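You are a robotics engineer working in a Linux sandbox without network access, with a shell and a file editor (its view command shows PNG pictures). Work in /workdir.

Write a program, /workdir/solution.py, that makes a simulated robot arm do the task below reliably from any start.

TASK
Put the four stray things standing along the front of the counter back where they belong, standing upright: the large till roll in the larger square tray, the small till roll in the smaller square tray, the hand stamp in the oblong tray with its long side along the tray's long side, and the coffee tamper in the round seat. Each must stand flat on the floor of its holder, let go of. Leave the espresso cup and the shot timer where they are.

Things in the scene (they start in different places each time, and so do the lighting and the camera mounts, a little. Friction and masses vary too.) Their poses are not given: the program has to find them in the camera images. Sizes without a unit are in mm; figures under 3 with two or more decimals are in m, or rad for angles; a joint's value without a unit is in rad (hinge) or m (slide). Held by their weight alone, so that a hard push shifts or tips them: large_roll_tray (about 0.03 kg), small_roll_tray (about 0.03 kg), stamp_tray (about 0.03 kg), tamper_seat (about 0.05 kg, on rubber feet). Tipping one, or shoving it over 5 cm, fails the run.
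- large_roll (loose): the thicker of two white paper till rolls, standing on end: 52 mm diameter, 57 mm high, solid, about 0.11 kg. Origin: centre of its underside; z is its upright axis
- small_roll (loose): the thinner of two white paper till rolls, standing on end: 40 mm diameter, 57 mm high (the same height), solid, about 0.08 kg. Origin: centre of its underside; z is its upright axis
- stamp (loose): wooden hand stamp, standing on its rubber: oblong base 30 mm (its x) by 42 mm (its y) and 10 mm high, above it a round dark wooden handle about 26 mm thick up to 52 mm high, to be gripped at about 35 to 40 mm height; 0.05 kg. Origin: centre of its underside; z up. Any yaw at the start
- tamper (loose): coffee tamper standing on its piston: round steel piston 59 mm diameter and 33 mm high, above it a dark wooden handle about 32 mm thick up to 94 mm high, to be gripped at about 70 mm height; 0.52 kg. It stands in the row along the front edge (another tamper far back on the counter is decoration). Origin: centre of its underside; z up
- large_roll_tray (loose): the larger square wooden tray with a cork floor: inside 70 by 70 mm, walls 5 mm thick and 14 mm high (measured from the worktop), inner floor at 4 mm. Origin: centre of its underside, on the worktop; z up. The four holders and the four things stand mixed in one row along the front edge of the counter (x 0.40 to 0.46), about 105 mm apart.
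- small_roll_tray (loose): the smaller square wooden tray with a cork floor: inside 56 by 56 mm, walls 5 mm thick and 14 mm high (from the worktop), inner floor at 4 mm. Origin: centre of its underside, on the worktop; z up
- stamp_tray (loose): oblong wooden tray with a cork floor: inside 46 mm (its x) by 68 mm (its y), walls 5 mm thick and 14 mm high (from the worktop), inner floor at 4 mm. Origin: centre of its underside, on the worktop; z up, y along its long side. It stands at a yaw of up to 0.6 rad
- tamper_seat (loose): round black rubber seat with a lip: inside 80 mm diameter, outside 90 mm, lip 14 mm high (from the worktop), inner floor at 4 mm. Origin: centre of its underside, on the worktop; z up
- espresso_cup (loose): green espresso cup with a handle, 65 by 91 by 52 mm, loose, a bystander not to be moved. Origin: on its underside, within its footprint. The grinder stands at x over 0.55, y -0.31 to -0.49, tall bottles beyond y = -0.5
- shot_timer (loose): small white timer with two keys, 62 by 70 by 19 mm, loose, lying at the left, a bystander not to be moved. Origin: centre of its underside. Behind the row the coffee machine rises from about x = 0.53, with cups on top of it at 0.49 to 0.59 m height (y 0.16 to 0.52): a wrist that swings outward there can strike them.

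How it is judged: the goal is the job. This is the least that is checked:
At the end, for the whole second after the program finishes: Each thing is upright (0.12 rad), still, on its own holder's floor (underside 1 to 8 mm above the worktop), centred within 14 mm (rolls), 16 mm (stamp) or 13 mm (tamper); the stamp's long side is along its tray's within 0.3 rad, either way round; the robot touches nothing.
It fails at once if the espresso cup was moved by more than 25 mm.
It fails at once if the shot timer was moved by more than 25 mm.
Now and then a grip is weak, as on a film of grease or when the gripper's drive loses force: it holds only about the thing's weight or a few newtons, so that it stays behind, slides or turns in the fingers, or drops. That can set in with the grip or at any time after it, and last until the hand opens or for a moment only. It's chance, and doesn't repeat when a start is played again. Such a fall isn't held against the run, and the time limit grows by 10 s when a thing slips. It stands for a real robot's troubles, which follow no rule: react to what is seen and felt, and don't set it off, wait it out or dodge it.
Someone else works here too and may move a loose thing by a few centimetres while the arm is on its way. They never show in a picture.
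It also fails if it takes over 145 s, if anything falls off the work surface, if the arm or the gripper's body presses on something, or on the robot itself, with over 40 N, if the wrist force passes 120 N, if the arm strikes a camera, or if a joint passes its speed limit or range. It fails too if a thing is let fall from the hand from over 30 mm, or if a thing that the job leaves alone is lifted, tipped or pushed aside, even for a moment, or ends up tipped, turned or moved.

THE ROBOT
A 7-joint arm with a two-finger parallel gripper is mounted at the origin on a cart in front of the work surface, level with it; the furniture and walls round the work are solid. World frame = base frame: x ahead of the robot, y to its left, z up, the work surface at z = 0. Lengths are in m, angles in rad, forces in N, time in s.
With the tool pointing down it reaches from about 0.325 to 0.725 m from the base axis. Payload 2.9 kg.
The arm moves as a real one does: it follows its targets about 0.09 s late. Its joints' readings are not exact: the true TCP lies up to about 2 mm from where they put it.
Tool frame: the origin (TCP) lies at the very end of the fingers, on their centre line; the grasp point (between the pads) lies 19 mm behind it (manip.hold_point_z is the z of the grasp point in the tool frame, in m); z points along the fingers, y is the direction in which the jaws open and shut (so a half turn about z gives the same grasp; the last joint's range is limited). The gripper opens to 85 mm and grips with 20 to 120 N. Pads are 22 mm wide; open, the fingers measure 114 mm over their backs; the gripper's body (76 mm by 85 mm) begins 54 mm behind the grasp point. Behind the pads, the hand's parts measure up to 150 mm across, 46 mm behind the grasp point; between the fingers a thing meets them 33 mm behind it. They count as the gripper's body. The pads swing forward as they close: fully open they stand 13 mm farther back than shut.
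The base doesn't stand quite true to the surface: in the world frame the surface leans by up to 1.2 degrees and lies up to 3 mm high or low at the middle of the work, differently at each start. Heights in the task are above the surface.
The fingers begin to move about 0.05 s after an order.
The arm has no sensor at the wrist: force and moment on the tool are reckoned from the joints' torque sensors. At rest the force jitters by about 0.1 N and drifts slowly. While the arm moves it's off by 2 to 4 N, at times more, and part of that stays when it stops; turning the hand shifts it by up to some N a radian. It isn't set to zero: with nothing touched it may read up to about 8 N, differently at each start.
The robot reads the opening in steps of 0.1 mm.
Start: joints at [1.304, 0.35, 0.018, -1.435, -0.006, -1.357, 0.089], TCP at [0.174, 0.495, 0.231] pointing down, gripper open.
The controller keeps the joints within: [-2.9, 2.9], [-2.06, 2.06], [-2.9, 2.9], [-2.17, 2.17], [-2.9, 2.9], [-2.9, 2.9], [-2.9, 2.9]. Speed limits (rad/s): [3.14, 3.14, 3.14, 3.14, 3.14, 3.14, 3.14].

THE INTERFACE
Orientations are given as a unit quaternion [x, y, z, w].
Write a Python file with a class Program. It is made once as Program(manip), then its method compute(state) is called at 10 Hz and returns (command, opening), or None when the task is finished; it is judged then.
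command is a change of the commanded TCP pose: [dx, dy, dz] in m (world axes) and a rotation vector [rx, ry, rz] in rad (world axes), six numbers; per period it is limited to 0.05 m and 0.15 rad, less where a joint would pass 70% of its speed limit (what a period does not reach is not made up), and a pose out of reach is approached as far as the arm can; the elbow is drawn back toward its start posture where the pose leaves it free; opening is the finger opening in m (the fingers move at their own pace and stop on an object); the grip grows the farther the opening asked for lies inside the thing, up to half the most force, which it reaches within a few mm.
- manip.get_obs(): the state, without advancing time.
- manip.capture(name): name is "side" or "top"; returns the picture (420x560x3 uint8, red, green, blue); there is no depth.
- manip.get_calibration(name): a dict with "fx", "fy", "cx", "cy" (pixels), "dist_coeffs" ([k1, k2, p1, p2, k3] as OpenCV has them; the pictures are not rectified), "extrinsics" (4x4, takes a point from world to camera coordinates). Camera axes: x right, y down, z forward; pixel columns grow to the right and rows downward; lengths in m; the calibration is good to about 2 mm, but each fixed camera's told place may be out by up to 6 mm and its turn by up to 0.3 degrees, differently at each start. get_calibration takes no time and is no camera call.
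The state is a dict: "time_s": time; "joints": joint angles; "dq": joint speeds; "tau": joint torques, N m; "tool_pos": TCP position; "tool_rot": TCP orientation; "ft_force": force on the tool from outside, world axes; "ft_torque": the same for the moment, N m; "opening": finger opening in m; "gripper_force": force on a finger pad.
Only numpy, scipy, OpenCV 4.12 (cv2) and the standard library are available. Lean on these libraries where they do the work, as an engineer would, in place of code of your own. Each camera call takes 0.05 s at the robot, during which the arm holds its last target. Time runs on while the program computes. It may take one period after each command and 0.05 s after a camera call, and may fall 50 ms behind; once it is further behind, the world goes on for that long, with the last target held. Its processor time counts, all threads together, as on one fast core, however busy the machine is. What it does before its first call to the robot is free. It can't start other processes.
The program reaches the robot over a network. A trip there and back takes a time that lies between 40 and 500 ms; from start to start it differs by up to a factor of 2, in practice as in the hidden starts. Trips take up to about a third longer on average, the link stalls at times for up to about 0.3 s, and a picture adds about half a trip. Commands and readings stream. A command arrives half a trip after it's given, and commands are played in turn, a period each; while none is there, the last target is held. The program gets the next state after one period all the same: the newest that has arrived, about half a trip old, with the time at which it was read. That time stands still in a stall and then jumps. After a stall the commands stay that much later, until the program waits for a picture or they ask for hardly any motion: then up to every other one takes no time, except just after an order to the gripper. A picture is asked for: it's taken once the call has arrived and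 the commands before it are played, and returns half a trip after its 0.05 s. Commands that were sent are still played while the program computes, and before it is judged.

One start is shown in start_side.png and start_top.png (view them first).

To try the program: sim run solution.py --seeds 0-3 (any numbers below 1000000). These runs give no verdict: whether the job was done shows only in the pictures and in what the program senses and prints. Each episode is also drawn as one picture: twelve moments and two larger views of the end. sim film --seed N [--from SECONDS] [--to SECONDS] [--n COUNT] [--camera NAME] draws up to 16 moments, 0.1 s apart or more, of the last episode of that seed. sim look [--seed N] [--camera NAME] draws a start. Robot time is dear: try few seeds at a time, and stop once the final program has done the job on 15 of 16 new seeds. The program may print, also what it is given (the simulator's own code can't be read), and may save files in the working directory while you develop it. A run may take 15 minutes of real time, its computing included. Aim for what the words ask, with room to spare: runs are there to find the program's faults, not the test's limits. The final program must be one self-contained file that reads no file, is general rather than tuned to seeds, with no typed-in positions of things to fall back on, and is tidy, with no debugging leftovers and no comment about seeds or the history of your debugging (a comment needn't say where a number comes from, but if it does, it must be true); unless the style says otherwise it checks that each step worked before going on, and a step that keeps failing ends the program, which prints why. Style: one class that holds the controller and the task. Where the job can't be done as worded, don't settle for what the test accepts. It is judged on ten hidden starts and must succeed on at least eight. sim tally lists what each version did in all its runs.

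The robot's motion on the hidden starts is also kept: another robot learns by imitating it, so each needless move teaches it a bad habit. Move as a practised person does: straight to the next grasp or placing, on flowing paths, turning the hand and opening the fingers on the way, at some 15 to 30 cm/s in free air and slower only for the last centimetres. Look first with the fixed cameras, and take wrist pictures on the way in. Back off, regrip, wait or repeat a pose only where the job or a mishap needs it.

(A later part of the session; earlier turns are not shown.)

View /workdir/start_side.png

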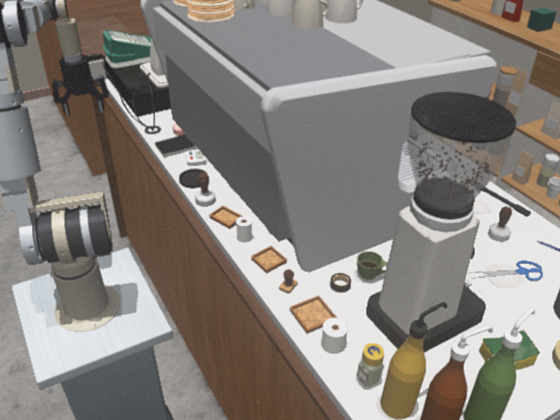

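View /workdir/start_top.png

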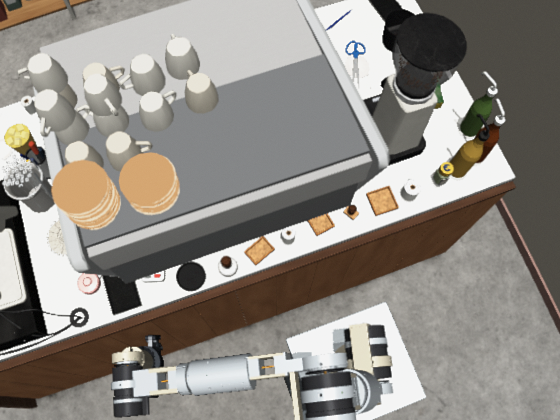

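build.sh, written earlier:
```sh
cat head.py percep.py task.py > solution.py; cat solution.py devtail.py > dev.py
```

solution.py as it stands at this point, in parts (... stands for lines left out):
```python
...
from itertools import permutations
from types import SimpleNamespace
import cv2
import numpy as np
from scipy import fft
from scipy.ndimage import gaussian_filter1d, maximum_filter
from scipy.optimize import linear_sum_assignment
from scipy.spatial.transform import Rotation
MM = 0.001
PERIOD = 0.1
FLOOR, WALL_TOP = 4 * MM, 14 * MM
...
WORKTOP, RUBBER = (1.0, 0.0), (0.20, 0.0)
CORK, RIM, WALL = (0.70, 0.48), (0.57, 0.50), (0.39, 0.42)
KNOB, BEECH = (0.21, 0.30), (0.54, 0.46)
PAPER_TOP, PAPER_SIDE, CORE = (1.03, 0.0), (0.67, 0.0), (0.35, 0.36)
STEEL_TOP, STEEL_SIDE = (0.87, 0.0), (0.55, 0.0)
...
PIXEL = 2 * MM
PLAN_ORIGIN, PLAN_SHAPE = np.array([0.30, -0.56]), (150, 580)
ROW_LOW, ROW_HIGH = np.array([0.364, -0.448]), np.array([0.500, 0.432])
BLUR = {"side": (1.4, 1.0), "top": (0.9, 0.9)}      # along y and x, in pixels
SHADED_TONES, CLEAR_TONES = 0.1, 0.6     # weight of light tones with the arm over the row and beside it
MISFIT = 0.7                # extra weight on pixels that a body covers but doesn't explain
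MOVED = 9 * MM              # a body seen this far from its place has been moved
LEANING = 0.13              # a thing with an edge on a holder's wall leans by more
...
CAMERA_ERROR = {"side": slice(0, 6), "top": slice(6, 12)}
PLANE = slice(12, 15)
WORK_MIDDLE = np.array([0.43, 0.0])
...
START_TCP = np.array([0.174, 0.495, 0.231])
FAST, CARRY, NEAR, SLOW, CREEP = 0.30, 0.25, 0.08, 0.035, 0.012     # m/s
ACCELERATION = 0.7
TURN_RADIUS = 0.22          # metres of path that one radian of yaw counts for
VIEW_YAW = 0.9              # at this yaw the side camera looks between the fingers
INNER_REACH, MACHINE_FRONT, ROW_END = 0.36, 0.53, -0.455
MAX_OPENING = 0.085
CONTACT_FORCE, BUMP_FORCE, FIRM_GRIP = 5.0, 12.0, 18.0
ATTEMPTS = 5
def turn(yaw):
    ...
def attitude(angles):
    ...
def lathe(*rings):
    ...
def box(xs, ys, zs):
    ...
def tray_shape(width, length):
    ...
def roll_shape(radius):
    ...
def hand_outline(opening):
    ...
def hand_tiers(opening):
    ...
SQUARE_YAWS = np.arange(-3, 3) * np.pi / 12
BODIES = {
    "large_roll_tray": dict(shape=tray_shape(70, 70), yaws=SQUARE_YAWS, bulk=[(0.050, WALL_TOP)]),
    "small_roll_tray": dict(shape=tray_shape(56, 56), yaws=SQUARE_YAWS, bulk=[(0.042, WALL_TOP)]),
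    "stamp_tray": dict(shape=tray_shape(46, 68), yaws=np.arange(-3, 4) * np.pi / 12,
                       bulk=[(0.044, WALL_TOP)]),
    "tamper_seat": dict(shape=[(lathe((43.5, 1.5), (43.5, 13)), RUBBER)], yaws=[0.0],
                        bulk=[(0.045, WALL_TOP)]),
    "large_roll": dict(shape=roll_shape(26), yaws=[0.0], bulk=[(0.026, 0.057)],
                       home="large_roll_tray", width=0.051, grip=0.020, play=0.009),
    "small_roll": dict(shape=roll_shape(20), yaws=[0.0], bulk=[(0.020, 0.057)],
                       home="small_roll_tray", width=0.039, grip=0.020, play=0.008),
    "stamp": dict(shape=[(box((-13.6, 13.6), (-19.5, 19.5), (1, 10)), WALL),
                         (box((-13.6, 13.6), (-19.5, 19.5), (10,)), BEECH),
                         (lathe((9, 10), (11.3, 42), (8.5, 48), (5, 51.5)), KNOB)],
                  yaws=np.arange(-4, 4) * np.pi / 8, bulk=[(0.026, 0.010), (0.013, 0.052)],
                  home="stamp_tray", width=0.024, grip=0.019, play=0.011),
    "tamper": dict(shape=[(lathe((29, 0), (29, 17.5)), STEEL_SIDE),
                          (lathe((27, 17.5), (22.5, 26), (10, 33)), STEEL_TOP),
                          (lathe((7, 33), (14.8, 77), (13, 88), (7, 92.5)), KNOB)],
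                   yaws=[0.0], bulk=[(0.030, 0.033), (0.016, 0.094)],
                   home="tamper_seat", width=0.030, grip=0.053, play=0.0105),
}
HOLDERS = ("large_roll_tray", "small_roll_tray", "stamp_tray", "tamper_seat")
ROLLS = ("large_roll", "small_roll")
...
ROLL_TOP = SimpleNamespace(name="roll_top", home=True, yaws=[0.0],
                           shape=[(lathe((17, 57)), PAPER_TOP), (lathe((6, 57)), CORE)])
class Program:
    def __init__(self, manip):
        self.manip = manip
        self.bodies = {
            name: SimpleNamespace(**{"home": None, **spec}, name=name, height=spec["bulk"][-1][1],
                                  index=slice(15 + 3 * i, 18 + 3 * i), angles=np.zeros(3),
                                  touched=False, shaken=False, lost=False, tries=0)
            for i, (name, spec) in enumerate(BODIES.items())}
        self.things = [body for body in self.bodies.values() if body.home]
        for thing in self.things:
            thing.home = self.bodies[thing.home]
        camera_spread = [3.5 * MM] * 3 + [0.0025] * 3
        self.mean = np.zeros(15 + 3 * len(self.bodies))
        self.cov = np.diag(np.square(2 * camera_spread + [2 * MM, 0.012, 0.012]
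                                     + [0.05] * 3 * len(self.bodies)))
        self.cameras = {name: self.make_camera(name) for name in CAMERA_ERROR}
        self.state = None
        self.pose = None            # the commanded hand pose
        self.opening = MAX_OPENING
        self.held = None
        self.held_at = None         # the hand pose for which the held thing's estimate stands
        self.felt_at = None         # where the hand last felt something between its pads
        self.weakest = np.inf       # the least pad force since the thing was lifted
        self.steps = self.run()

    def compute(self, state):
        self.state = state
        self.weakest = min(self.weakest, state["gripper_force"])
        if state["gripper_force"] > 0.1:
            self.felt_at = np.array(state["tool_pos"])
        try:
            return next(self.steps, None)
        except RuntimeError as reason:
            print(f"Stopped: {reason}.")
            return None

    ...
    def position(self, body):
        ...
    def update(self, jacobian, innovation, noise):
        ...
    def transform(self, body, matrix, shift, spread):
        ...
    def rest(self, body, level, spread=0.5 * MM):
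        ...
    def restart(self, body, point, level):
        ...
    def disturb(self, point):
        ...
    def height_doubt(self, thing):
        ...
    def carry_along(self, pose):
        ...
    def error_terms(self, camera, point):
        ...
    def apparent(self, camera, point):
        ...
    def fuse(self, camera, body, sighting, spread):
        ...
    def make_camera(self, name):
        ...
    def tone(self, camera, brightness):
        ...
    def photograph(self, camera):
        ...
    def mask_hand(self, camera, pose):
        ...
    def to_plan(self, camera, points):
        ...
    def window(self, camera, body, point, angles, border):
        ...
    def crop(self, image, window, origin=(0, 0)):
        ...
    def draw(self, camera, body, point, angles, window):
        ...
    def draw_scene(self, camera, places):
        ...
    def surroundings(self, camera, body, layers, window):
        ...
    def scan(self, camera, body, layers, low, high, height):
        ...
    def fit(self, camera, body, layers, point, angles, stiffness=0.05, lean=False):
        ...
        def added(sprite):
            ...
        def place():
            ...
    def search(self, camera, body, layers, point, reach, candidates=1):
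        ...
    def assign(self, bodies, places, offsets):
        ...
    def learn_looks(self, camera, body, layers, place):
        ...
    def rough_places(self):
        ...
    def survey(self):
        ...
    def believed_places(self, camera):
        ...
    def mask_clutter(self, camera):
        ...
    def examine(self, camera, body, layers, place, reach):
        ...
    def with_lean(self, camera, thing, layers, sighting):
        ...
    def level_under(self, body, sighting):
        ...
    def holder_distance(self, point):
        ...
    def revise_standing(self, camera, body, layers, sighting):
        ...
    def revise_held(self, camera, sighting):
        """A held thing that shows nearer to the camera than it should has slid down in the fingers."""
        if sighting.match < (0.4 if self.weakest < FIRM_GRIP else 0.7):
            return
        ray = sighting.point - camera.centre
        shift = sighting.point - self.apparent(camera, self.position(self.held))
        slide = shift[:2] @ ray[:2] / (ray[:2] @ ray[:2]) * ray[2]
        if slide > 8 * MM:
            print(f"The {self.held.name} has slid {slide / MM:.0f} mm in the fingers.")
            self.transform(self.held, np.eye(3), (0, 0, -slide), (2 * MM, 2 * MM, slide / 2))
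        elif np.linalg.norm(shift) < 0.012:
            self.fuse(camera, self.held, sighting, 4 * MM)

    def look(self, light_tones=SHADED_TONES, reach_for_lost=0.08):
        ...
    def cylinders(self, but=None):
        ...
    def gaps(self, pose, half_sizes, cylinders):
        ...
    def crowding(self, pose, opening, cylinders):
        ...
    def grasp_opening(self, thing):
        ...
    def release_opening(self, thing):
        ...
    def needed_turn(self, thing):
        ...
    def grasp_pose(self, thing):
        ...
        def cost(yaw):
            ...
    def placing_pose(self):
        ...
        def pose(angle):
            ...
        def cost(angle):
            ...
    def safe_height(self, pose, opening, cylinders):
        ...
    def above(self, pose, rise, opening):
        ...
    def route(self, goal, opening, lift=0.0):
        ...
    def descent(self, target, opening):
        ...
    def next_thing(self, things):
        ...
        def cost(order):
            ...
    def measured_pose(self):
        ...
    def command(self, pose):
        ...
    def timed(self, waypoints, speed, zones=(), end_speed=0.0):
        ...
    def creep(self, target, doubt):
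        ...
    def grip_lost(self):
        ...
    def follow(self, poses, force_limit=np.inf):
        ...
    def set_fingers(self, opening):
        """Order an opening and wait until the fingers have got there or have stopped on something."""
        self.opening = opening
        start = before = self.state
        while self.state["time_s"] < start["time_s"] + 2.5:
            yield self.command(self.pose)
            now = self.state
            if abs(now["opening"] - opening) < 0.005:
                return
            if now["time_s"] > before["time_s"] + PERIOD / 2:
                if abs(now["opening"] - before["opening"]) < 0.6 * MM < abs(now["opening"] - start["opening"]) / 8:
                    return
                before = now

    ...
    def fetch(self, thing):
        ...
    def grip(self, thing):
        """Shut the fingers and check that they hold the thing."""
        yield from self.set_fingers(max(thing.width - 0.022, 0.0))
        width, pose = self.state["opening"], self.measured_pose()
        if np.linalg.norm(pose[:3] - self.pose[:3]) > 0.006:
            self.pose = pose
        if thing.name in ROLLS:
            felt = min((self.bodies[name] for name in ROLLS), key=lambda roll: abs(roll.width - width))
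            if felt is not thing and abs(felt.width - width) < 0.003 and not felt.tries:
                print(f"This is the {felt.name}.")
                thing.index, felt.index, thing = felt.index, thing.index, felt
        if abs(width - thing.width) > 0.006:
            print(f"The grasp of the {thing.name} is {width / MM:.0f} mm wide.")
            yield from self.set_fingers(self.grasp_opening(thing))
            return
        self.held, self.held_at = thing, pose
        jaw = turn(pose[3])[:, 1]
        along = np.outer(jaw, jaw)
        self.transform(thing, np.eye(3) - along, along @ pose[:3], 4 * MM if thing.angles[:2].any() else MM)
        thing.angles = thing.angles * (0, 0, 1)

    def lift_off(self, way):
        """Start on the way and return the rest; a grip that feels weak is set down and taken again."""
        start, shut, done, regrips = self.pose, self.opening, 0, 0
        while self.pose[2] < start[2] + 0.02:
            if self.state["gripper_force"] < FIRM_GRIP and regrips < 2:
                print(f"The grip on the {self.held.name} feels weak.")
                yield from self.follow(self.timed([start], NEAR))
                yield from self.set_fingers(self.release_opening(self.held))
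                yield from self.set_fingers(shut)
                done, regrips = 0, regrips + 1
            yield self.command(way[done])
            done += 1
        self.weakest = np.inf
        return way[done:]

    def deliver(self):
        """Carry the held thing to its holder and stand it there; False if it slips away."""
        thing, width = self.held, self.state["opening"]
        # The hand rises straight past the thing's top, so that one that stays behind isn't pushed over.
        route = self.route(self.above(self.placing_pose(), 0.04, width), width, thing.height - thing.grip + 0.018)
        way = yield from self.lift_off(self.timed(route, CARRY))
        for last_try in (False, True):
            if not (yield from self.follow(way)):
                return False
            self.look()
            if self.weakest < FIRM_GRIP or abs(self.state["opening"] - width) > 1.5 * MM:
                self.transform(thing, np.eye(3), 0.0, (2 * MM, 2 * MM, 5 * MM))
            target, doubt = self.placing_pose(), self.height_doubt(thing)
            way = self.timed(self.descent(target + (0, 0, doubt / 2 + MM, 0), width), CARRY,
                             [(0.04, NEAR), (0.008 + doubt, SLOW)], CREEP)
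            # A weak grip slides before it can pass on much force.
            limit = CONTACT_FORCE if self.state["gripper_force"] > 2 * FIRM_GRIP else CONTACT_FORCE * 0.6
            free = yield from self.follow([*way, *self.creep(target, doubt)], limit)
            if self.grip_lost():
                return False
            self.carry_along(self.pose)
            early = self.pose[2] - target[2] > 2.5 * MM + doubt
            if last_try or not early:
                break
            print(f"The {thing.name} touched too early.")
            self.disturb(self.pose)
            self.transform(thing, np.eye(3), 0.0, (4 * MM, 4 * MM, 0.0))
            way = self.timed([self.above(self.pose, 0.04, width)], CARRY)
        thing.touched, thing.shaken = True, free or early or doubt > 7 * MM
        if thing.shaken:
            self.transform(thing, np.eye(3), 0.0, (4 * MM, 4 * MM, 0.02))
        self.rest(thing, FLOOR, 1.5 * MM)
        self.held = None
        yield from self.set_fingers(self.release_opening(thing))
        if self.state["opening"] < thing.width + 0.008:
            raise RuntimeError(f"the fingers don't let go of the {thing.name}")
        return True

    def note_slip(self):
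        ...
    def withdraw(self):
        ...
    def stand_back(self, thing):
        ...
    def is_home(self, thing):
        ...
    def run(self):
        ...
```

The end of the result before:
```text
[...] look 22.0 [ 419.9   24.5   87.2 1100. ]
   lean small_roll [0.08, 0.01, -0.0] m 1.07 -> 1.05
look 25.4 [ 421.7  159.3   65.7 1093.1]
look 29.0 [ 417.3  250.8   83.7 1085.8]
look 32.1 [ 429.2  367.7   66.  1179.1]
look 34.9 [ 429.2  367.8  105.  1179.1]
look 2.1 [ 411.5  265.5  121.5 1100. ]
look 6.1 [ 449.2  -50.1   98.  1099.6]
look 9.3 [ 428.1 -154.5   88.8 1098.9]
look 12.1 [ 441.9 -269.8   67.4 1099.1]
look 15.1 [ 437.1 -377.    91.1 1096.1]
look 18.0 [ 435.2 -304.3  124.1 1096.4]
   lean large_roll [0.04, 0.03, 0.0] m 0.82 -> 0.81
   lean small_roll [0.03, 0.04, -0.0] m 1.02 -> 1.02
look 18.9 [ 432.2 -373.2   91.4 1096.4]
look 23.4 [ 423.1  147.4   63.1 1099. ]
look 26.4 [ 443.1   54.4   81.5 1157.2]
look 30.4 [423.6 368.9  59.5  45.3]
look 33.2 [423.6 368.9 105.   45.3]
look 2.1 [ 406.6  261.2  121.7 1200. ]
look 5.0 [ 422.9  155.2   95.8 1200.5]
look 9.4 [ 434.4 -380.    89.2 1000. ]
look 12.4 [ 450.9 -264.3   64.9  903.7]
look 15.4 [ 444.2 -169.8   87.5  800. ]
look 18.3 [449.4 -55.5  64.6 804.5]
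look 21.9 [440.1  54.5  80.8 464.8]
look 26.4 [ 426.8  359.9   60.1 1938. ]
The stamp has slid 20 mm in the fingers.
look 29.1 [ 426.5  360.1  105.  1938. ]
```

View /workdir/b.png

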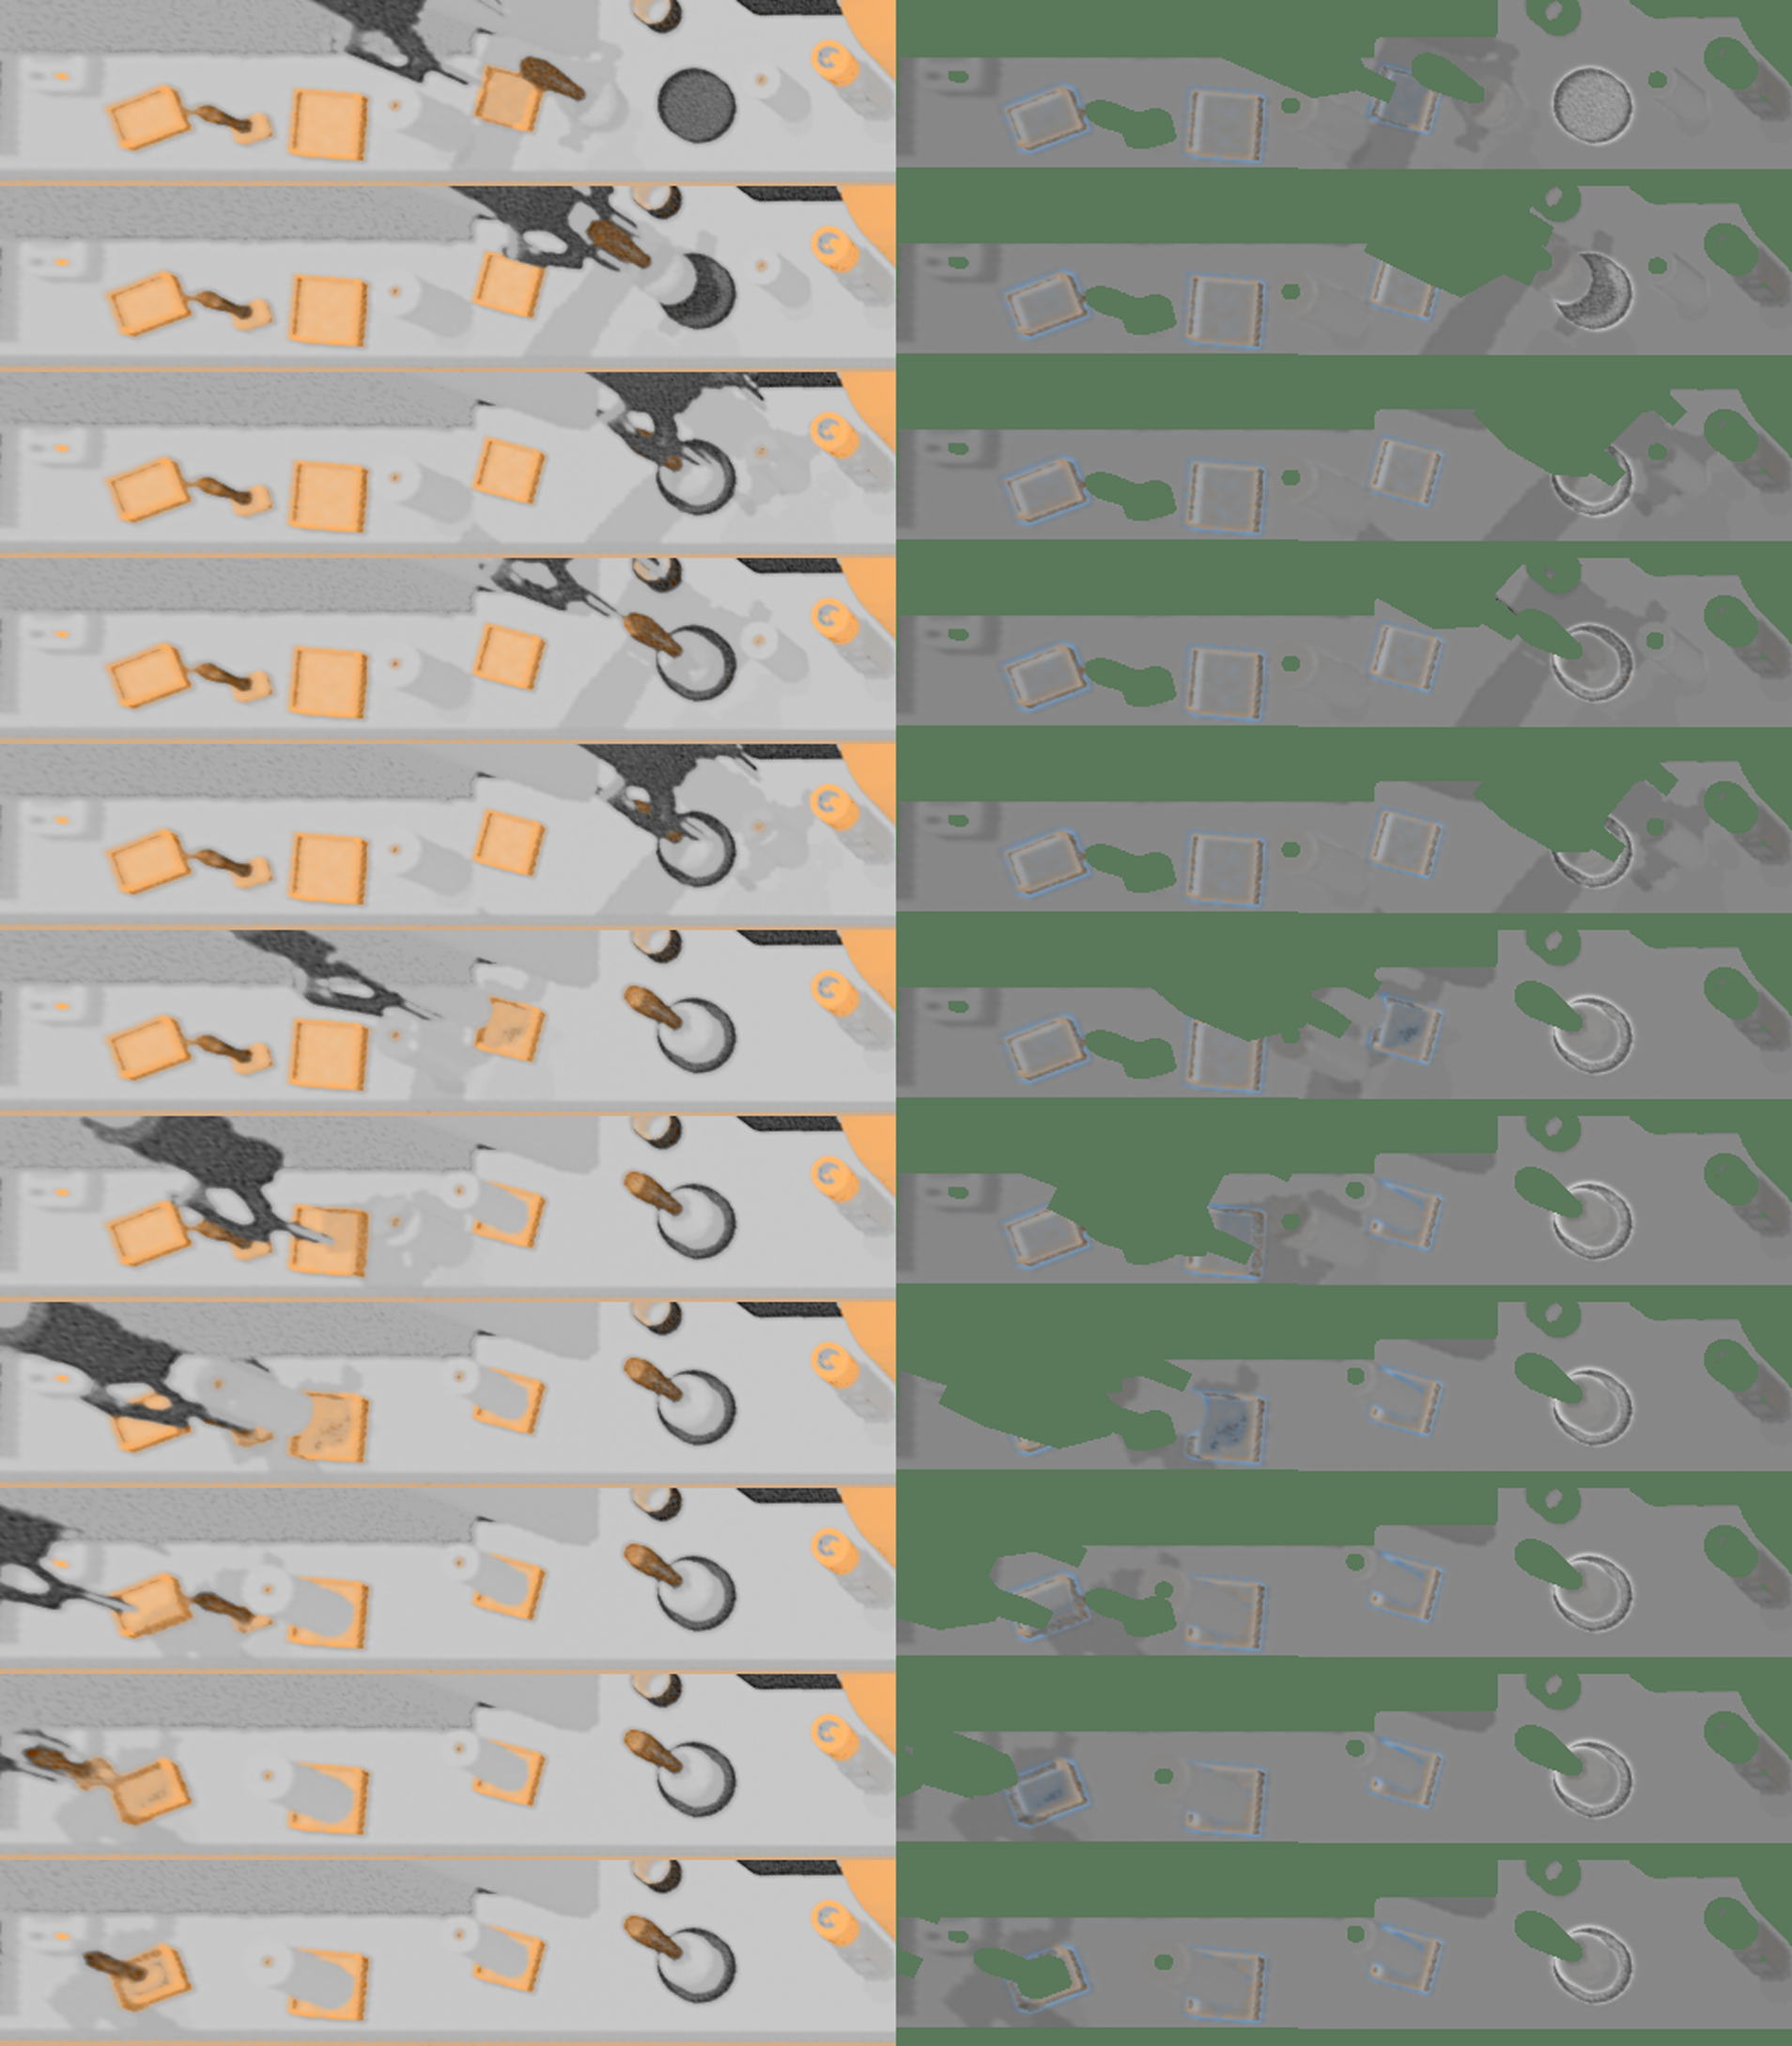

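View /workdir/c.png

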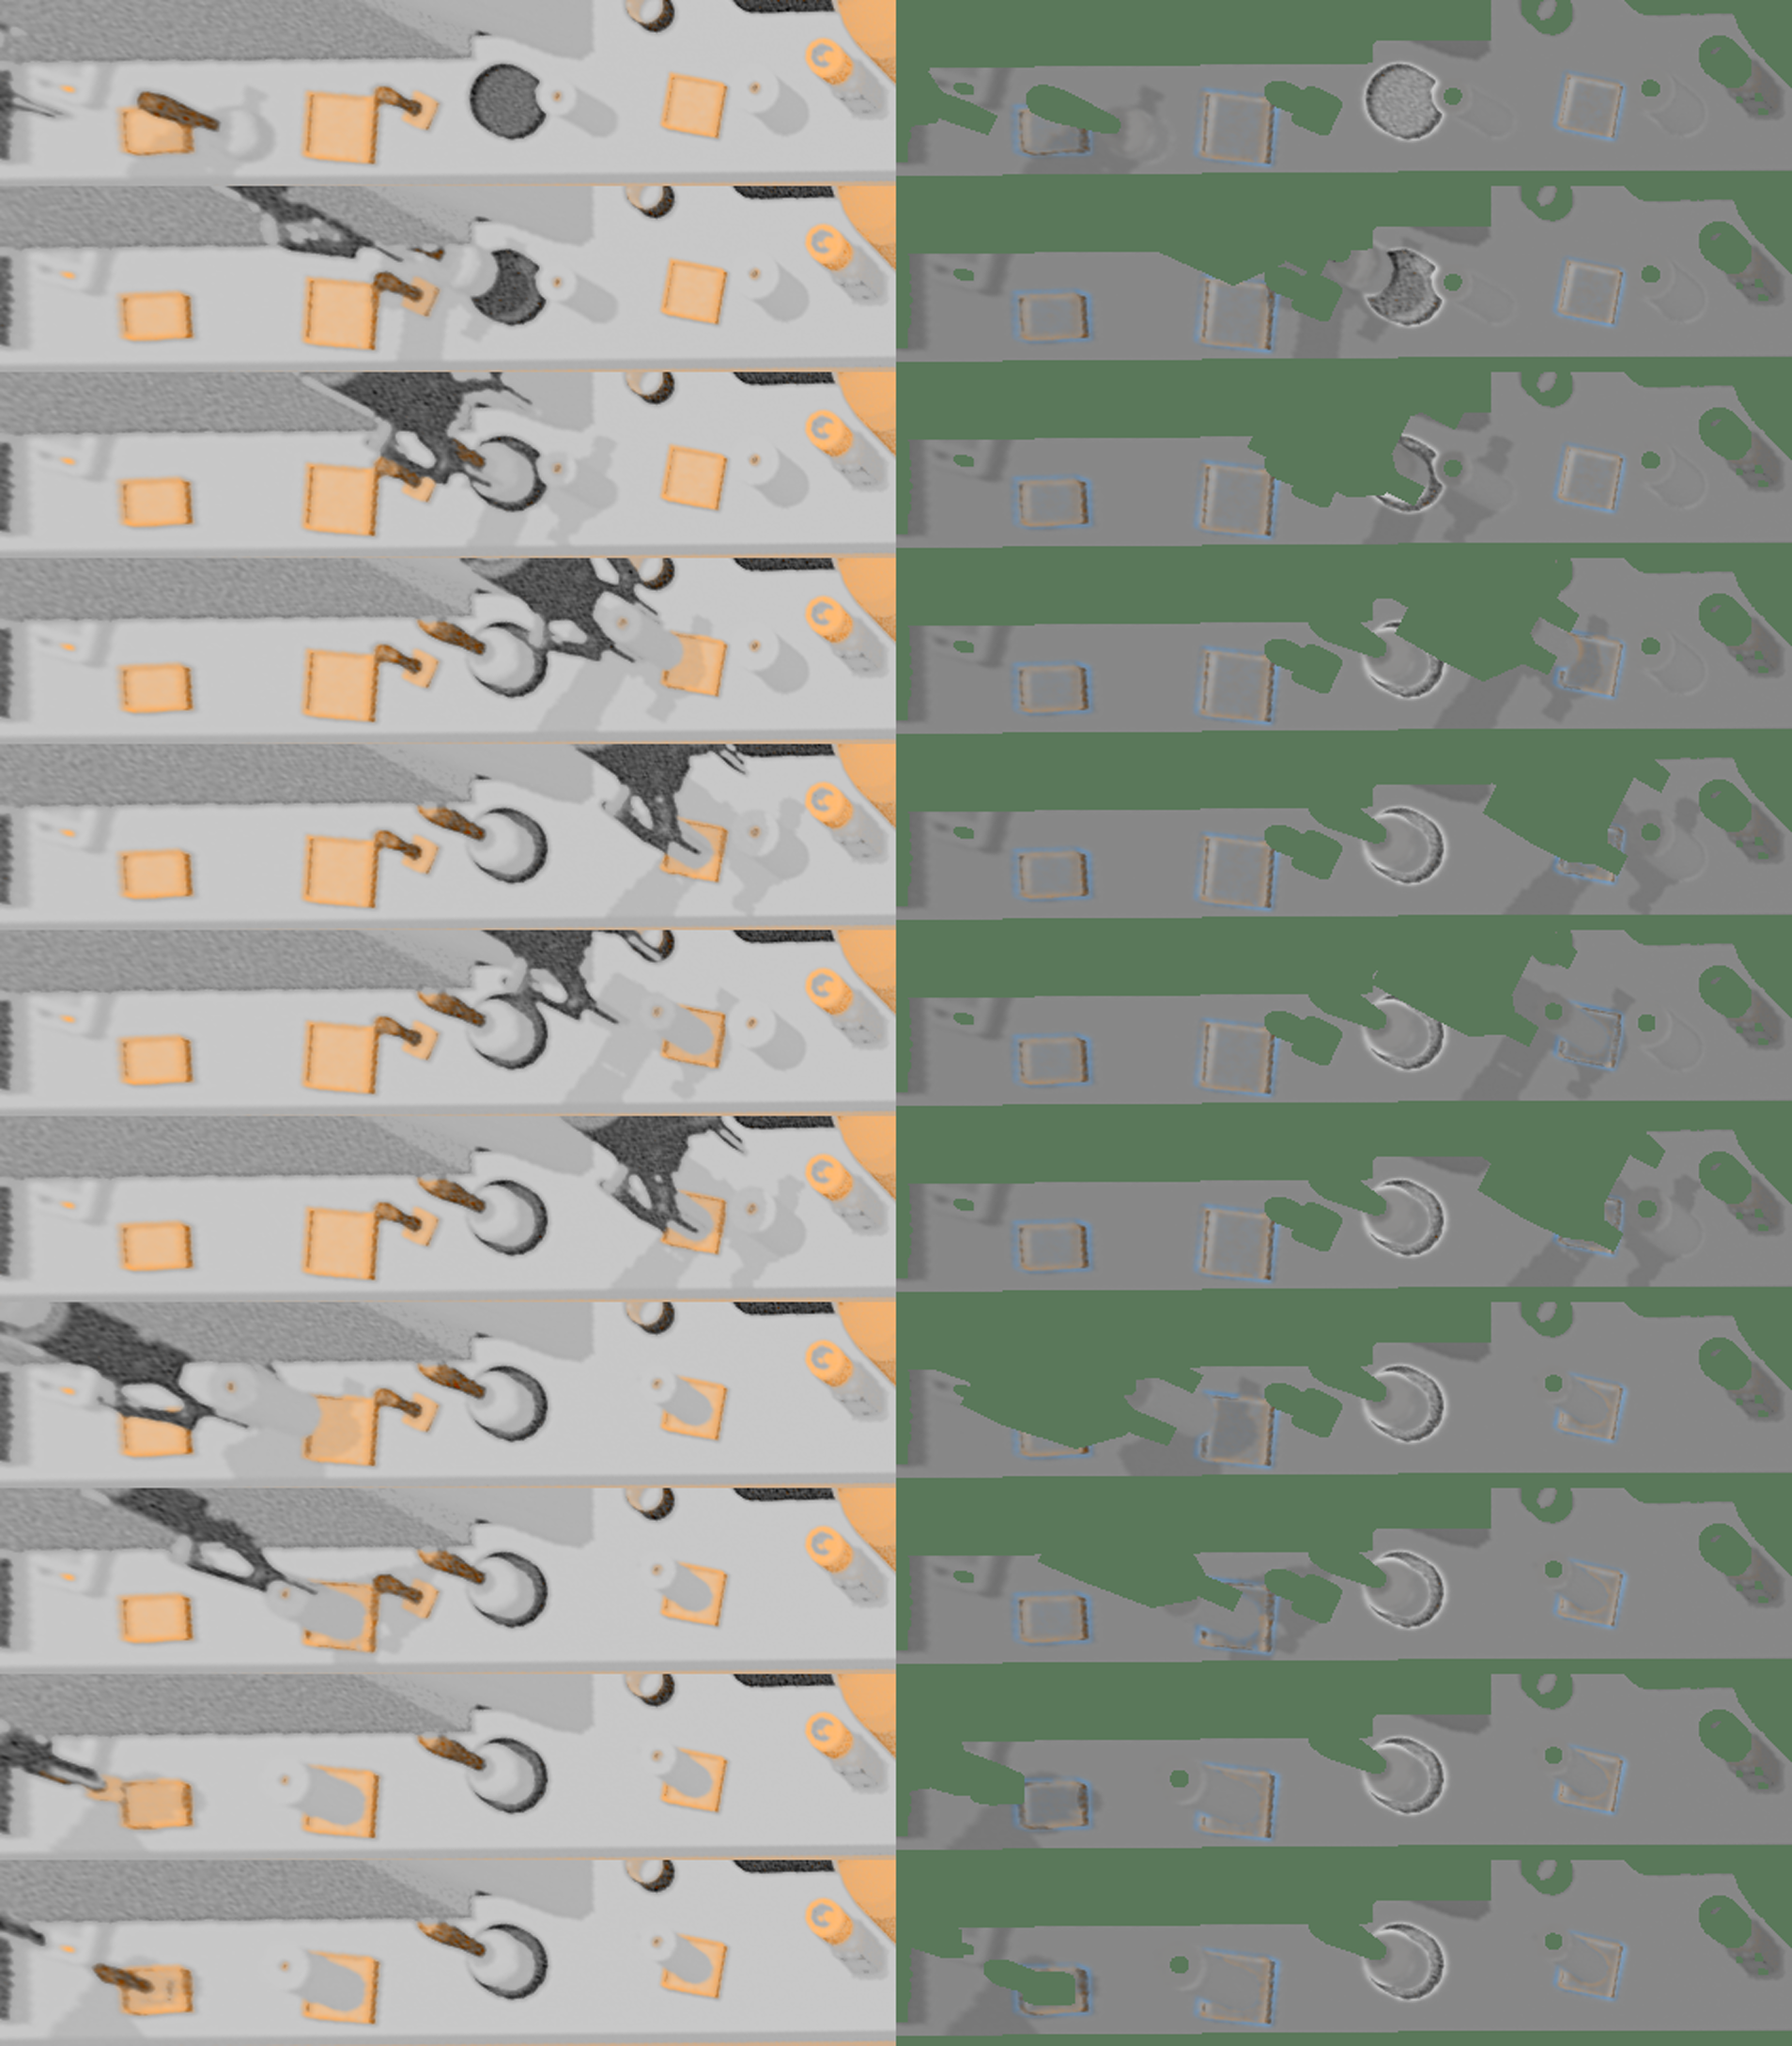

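```bash
cd /workdir && export OMP_NUM_THREADS=1; python3 replay.py 4334 l 22.5 30 | cut -c1-150; python3 replay.py 4334 n 26 30
```

View /workdir/a.png

```text
22.56 cmd [440.   53.7  49.  464.8] 62 meas [440.6  52.9  76.3] op 62.0 gf 0.0 [0.9 1.6 0.3] None
22.67 cmd [440.   53.6  41.9 464.8] 62 meas [440.4  52.5  64.3] op 62.0 gf 0.0 [2.  1.1 0.4] None
22.77 cmd [440.   53.6  34.7 464.8] 62 meas [440.   51.8  53.8] op 62.0 gf 0.0 [1.2 1.3 0.7] None
22.87 cmd [440.   53.6  27.6 464.8] 62 meas [440.   52.6  45.6] op 62.0 gf 0.0 [0.4 0.9 0.9] None
22.97 cmd [440.   53.6  20.8 464.8] 62 meas [440.   53.2  38.1] op 62.0 gf 0.0 [0.8 1.  0.6] None
23.07 cmd [440.   53.6  17.9 464.8] 62 meas [440.1  53.6  30.8] op 62.0 gf 0.0 [0.8 0.  0.4] None
23.17 cmd [440.   53.6  17.9 464.8] 2 meas [440.   53.8  23.8] op 62.0 gf 0.0 [1.6 0.7 1.1] None
23.27 cmd [440.   53.6  17.9 464.8] 2 meas [439.8  53.8  19.4] op 62.0 gf 0.0 [1.1 0.7 0.4] None
23.36 cmd [440.   53.6  17.9 464.8] 2 meas [439.9  53.9  18.2] op 52.6 gf 0.0 [1.1 0.7 0.5] None
23.47 cmd [440.   53.6  17.9 464.8] 2 meas [440.1  53.9  18.2] op 36.3 gf 0.0 [1.  0.6 0.5] None
23.57 cmd [440.   53.6  17.9 464.8] 2 meas [440.2  54.   18.4] op 23.8 gf 58.6 [1.6 2.2 6.1] None
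23.67 cmd [440.   53.6  21.2 464.8] 2 meas [440.2  54.   18.4] op 23.7 gf 58.4 [1.1 1.5 7.4] stamp
23.77 cmd [440.   53.6  30.9 464.8] 2 meas [440.2  54.   18.5] op 23.7 gf 58.4 [1.1 1.1 7.3] stamp
23.86 cmd [440.   53.8  47.2 465.6] 2 meas [440.2  54.   18.4] op 23.7 gf 58.4 [1.1 1.1 7.2] stamp
23.96 cmd [439.9  55.8  65.7 475.4] 2 meas [436.   53.3  21.2] op 23.7 gf 58.7 [ 1.   0.6 -3.1] stamp
24.07 cmd [439.7  62.1  81.3 505.5] 2 meas [435.5  54.2  35.1] op 23.7 gf 58.7 [ 1.1  1.1 -2.1] stamp
24.16 cmd [439.2  72.8  98.7 557.1] 2 meas [436.6  56.   50.9] op 23.7 gf 58.7 [ 0.1  0.3 -2.7] stamp
24.27 cmd [438.7  84.2 116.2 611.6] 2 meas [437.   58.8  69.6] op 23.7 gf 58.7 [ 0.8 -0.2 -2.1] stamp
24.36 cmd [438.3  94.8 131.  662.9] 2 meas [436.6  65.9  84.7] op 23.7 gf 58.7 [-0.5  0.6 -1.6] stamp
24.47 cmd [437.8 104.8 138.2 711. ] 2 meas [436.3  77.9 103.5] op 23.7 gf 58.7 [ 1.   0.2 -1.9] stamp
24.57 cmd [437.2 118.5 140.2 776.7] 2 meas [436.2  89.  119.6] op 23.7 gf 58.7 [ 1.   0.3 -0.7] stamp
24.66 cmd [436.5 135.  140.2 856.1] 2 meas [436.1  98.  129.6] op 23.7 gf 58.7 [ 1.3 -0.5 -1.6] stamp
24.76 cmd [435.8 151.5 140.2 935.7] 2 meas [436.5 108.8 136.1] op 23.7 gf 58.7 [ 1.5 -0.3 -1. ] stamp
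24.86 cmd [ 435.1  168.1  140.2 1015.4] 2 meas [436.  124.  138.6] op 23.7 gf 58.7 [ 1.  -1.1  0.2] stamp
24.97 cmd [ 434.4  184.6  140.2 1095. ] 2 meas [435.6 142.1 141.1] op 23.7 gf 58.7 [ 1.1 -0.6 -1. ] stamp
25.06 cmd [ 433.7  201.2  139.4 1174.5] 2 meas [435.  157.3 141.7] op 23.7 gf 58.7 [ 0.9  0.3 -0.5] stamp
25.17 cmd [ 433.   217.3  134.4 1252.3] 2 meas [434.2 175.2 141.8] op 23.7 gf 58.7 [ 1.   0.2 -0.8] stamp
25.26 cmd [ 432.3  233.   126.5 1327.5] 2 meas [433.6 190.4 141.5] op 23.7 gf 58.7 [ 1.2  0.8 -1.1] stamp
25.37 cmd [ 431.6  248.5  118.4 1402.4] 2 meas [432.4 207.8 138.9] op 23.7 gf 58.7 [ 0.4 -0.2 -0.9] stamp
25.38 cmd [ 431.   264.1  110.2 1477.3] 2 meas [432.  210.3 138.1] op 23.7 gf 58.7 [ 0.  -0.8 -1.3] stamp
25.56 cmd [ 430.3  279.7  102.1 1552.3] 2 meas [428.8 234.3 128.4] op 23.7 gf 58.7 [ 0.8 -0.2 -1.4] stamp
25.66 cmd [ 429.6  295.3   93.9 1627.2] 2 meas [430.1 239.7 124.9] op 23.7 gf 58.7 [ 0.1 -1.   0.1] stamp
25.76 cmd [ 428.9  310.8   85.8 1702.1] 2 meas [433.3 246.3 117. ] op 23.7 gf 58.7 [ 0.2 -3.2 -0.2] stamp
25.87 cmd [ 428.3  326.4   77.6 1777.1] 2 meas [431.5 265.8 107.9] op 23.7 gf 58.7 [ 1.4 -0.2 -0.7] stamp
25.97 cmd [ 427.7  340.9   70.  1846.9] 2 meas [429.6 284.4  99.6] op 23.7 gf 58.7 [ 1.4 -0.3 -0.7] stamp
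26.06 cmd [ 427.2  351.4   64.5 1897.5] 2 meas [428.7 299.2  92.2] op 23.7 gf 58.7 [ 0.6 -0.1 -0.7] stamp
26.17 cmd [ 426.9  357.7   61.3 1927.7] 2 meas [428.6 315.3  83.4] op 23.7 gf 58.7 [ 1.2  0.2 -0.1] stamp
26.27 cmd [ 426.8  359.9   60.1 1938. ] 2 meas [428.7 329.2  75.5] op 23.7 gf 58.7 [ 1.5  0.3 -0. ] stamp
26.37 cmd [ 426.8  359.9   57.1 1938. ] 2 meas [428.  342.7  68.8] op 23.7 gf 58.7 [ 1.7 -0.9 -0.3] stamp
26.81 cmd [ 426.6  360.    49.9 1938. ] 2 meas [425.4 362.   60.6] op 23.7 gf 58.7 [ 1.7  0.1 -0.2] stamp
26.91 cmd [ 426.6  360.1   42.5 1938. ] 2 meas [427.4 360.4  58.7] op 23.7 gf 58.7 [-0.1  0.5  0.2] stamp
27.01 cmd [ 426.5  360.1   35.4 1938. ] 2 meas [430.7 358.9  54.3] op 23.7 gf 58.7 [ 0.5  0.7 -0. ] stamp
27.10 cmd [ 426.5  360.1   31.6 1938. ] 2 meas [433.1 357.2  48.5] op 23.7 gf 58.7 [ 2.5 -0.4 -0.3] stamp
27.21 cmd [ 426.5  360.1   28.4 1938. ] 2 meas [430.4 358.7  39.8] op 23.7 gf 58.7 [ 2.3  0.6 -0.4] stamp
27.31 cmd [ 426.5  360.1   25.2 1938. ] 2 meas [427.3 361.5  34. ] op 23.7 gf 58.7 [ 3.2  0.4 -1. ] stamp
27.41 cmd [ 426.5  360.1   22.8 1938. ] 2 meas [425.2 363.6  30.3] op 23.7 gf 58.7 [ 2.9  0.8 -1. ] stamp
27.51 cmd [ 426.5  360.1   21.8 1938. ] 2 meas [424.8 363.4  27.2] op 23.7 gf 58.7 [2.5 1.3 0.3] stamp
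27.61 cmd [ 426.5  360.1   20.6 1938. ] 2 meas [425.6 362.   24.4] op 23.7 gf 58.7 [ 1.7  0.8 -0.5] stamp
27.71 cmd [ 426.5  360.1   19.4 1938. ] 2 meas [427.1 359.9  22.6] op 23.7 gf 58.7 [ 1.   0.9 -0.3] stamp
27.80 cmd [ 426.5  360.1   18.2 1938. ] 2 meas [427.5 358.6  21.4] op 23.7 gf 58.7 [-0.   0.9 -0.2] stamp
27.91 cmd [ 426.5  360.1   17.  1938. ] 2 meas [426.5 359.9  20.3] op 23.7 gf 59.2 [0.9 0.5 4.6] stamp
28.01 cmd [ 426.5  360.1   20.6 1938. ] 2 meas [426.6 359.9  20.1] op 23.7 gf 60.0 [ 0.7  0.7 13.9] stamp
28.10 cmd [ 426.5  360.1   20.6 1938. ] 48 meas [426.6 359.9  20. ] op 23.7 gf 60.4 [ 0.4  0.9 19.4] None
28.21 cmd [ 426.5  360.1   20.6 1938. ] 48 meas [426.6 359.9  20.1] op 23.7 gf 59.8 [ 1.3  0.8 12.3] None
28.31 cmd [ 426.5  360.1   20.6 1938. ] 48 meas [425.5 359.8  19.2] op 34.5 gf 0.0 [ 0.8  0.2 -0.1] None
28.41 cmd [ 426.5  360.1   24.1 1938. ] 48 meas [424.6 358.9  19.2] op 47.6 gf 0.0 [ 0.8  0.6 -0.1] None
28.49 cmd [ 426.5  360.1   34.4 1938. ] 48 meas [425.1 359.1  19.8] op 48.0 gf 0.0 [ 1.4  1.  -0.3] None
28.61 cmd [ 426.5  360.1   51.6 1938. ] 48 meas [425.3 359.4  21.1] op 48.0 gf 0.0 [ 1.4  0.8 -0.6] None
28.71 cmd [ 426.5  360.1   74.  1938. ] 48 meas [424.4 358.7  25.3] op 48.0 gf 0.0 [ 2.   0.  -2.7] None
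28.80 cmd [ 426.5  360.1   91.2 1938. ] 48 meas [425.1 359.2  38.5] op 48.0 gf 0.0 [ 1.7 -0.2 -1.5] None
28.83 cmd [ 426.5  360.1  101.5 1938. ] 48 meas [425.4 359.4  44.6] op 48.0 gf 0.0 [ 1.7  0.1 -1.9] None
28.83 cmd [ 426.5  360.1  105.  1938. ] 48 meas [425.4 359.4  44.6] op 48.0 gf 0.0 [ 1.7  0.1 -1.9] None
29.09 cmd [ 426.5  360.1  105.  1938. ] 48 meas [426.9 360.9  88.7] op 48.0 gf 0.0 [1.2 0.5 0.4] None
look 26.4 [ 426.8  359.9   60.1 1938. ]
    large_roll_tray [0.3 1.3] m 1.01 sh 0.43 g 187/187 ang [0.0, 0.0, 0.1] 
    small_roll_tray [0.6 0.9] m 1.02 sh 0.45 g 131/131 ang [0.0, 0.0, 0.09] 
         stamp_tray [-0.1  0.9] m 0.69 sh 0.91 g 184/183 ang [0.0, 0.0, -0.52] 
        tamper_seat [0.4 0.9] m 0.90 sh 0.33 g 28/27 ang [0.0, 0.0, 0.0] 
         large_roll [-0.4  1. ] m 1.03 sh 1.00 g 209/208 ang [0.0, 0.0, 0.01] 
         small_roll [ 0.1 -0.2] m 1.05 sh 1.00 g 132/132 ang [0.0, 0.0, 0.01] 
              stamp [ -5.8 -31. ] m 0.73 sh 0.54 g 22/21 ang [0.0, 0.0, -0.04] HELD
             tamper [-0.7 -0. ] m 0.91 sh 1.00 g 108/107 ang [0.0, 0.0, 0.0] 
         stamp_tray [-0.1  0.8] m 0.69 sh 0.63 g 128/127 ang [0.0, 0.0, -0.53] 
              stamp [0.2 0.3] m 0.72 sh 0.54 g 22/22 ang [0.0, 0.0, -0.04] HELD
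The stamp has slid 20 mm in the fingers.
look 29.1 [ 426.5  360.1  105.  1938. ]
    large_roll_tray [0.4 1.2] m 1.01 sh 0.43 g 187/187 ang [0.0, 0.0, 0.1] 
    small_roll_tray [0.6 0.9] m 1.03 sh 0.45 g 132/131 ang [0.0, 0.0, 0.1] 
         stamp_tray [0.2 0.7] m 0.86 sh 0.43 g 108/108 ang [0.0, 0.0, -0.52] 
        tamper_seat [0.4 0.9] m 0.90 sh 0.33 g 28/27 ang [0.0, 0.0, 0.0] 
         large_roll [-0.4  1.1] m 1.03 sh 1.00 g 209/207 ang [0.0, 0.0, 0.01] 
         small_roll [ 0.1 -0.1] m 1.05 sh 1.00 g 132/132 ang [0.0, 0.0, 0.01] 
              stamp [-1.7 -2.6] m 1.08 sh 1.00 g 30/28 ang [0.0, 0.0, 2.61] touched
             tamper [-0.8 -0. ] m 0.90 sh 1.00 g 108/107 ang [0.0, 0.0, 0.0]
```

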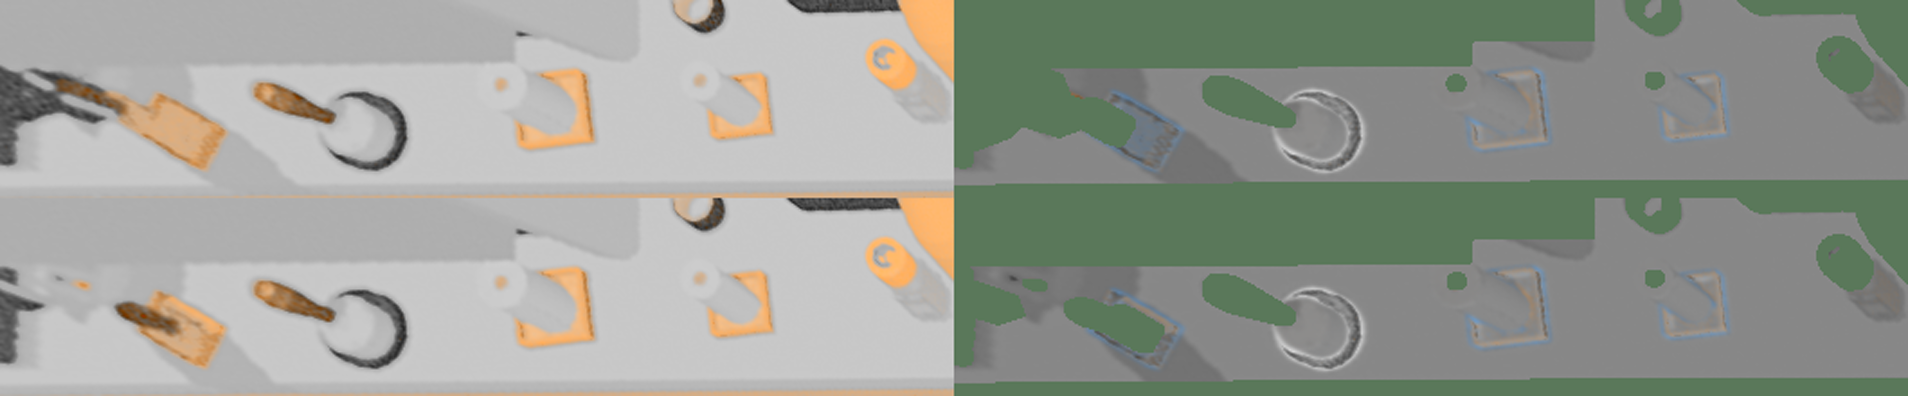

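```bash
cd /workdir && export OMP_NUM_THREADS=1; python3 - <<'E'
s=open('solution.py').read()
def rep(a,b):
    global s
    assert s.count(a)==1,(s.count(a),a)
    s=s.replace(a,b)
rep('''        self.weakest = np.inf       # the least pad force since the thing was lifted
''','''        self.held_width = 0.0
        self.loosened = False       # whether the grip has weakened or changed since the thing was lifted
''')
rep('''        self.weakest = min(self.weakest, state["gripper_force"])
''','''        self.loosened |= state["gripper_force"] < FIRM_GRIP or abs(state["opening"] - self.held_width) > 1.5 * MM
''')
rep('''        if sighting.match < (0.4 if self.weakest < FIRM_GRIP else 0.7):
            return
''','''        if sighting.match < (0.4 if self.loosened else 0.7):
            return
''')
rep('''        if slide > 8 * MM:
''','''        if slide > 8 * MM and (self.loosened or sighting.share > 0.7):
''')
rep('''        self.weakest = np.inf
        return way[done:]''','''        self.loosened = False
        return way[done:]''')
rep('''                done, regrips = 0, regrips + 1
''','''                done, regrips, self.held_width = 0, regrips + 1, self.state["opening"]
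''')
rep('''        self.held, self.held_at = thing, pose
''','''        self.held, self.held_at, self.held_width = thing, pose, width
''')
rep('''        thing, width = self.held, self.state["opening"]
''','''        thing, width = self.held, self.held_width
''')
rep('''            if self.weakest < FIRM_GRIP or abs(self.state["opening"] - width) > 1.5 * MM:
''','''            if self.loosened:
''')
rep('''                if abs(now["opening"] - before["opening"]) < 0.6 * MM < abs(now["opening"] - start["opening"]) / 8:
                    return
''','''                started = abs(now["opening"] - start["opening"]) > 5 * MM
                if started and abs(now["opening"] - before["opening"]) < 0.6 * MM:
                    return
''')
open('solution.py','w').write(s)
E
sed -n '/^_D = Program/,$p' rim.py > rimtail.py; sh build.sh; cat dev.py rimtail.py > rim.py; sim run dev.py --seeds 20,23,24,25 2>&1 | grep -v drawn || sim run --help
```

```text
seed 20: ran (36.38 s, 0.91 s of it while the program computed)
  peaks (forces smoothed over 0.04 s; joint_speed as a share of its limit): {'wrist_N': 17.6, 'joint_speed': 0.27}; upsets: ['large_roll was moved 26 mm at 5.9 s']
  printed:
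     dev t=6.9 large_roll [-22.9  18.2  -0.3]  [0.0, 0.0, 0.0]
    The large_roll has slid 9 mm in the fingers.
    The small_roll has slid 9 mm in the fingers.
    All four things stand in their holders.
     dev rec 7310 touch ['~4', -1.3, '~10', -6.1, '~3', -0.7, '~10', -6.2] {'large_roll': [-1.5, -2.6], 'small_roll': [-1.7, -0.2], 'stamp': [-0.4, 0.3], 'tamper': [1.5, -0.5]} yaw -0.00
seed 23: ran (33.61 s, 0.57 s of it while the program computed)
  peaks (forces smoothed over 0.04 s; joint_speed as a share of its limit): {'wrist_N': 19.34, 'joint_speed': 0.37}; upsets: ['large_roll was moved 27 mm at 2.7 s']
  printed:
     dev t=3.8 large_roll [20.5 18.1 -0.2]  [0.0, 0.0, 0.0]
    All four things stand in their holders.
     dev rec 7088 touch ['~3', 0.3, '~3', 0.5, '~4', 2.3, '~4', 0.2] {'large_roll': [0.8, -0.8], 'small_roll': [0.7, -0.1], 'stamp': [-0.5, 0.1], 'tamper': [0.1, -0.1]} yaw 0.00
seed 24: ran (37.83 s, 0.81 s of it while the program computed)
  peaks (forces smoothed over 0.04 s; joint_speed as a share of its limit): {'wrist_N': 39.02, 'joint_speed': 0.44}; upsets: ['large_roll was moved 35 mm at 2.8 s']
  printed:
     dev t=3.2 large_roll [-31.3 -14.6  -0.1]  [0.0, 0.0, 0.0]
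    The grip on the stamp feels weak.
    The small_roll touched too early.
    The small_roll has slid 9 mm in the fingers.
    All four things stand in their holders.
     dev rec 0768 touch ['~3', 0.6, '~5', 1.1, '~3', '~10', -2.0, '~4', 2.0] {'large_roll': [-0.8, 1.0], 'small_roll': [-0.6, 1.6], 'stamp': [-1.1, 1.1], 'tamper': [-2.0, 0.6]} yaw 0.00
seed 25: ran (36.26 s, 0.83 s of it while the program computed)
  peaks (forces smoothed over 0.04 s; joint_speed as a share of its limit): {'wrist_N': 37.73, 'joint_speed': 0.38}
  printed:
    The grip on the small_roll feels weak.
    All four things stand in their holders.
     dev rec 0422 touch ['~3', 4.1, '~4', 0.3, '~4', 3.0, '~4', 0.2] {'large_roll': [-1.4, 0.8], 'small_roll': [1.9, 1.4], 'stamp': [-2.4, 1.8], 'tamper': [-0.0, 0.2]} yaw -0.00
4 run
```

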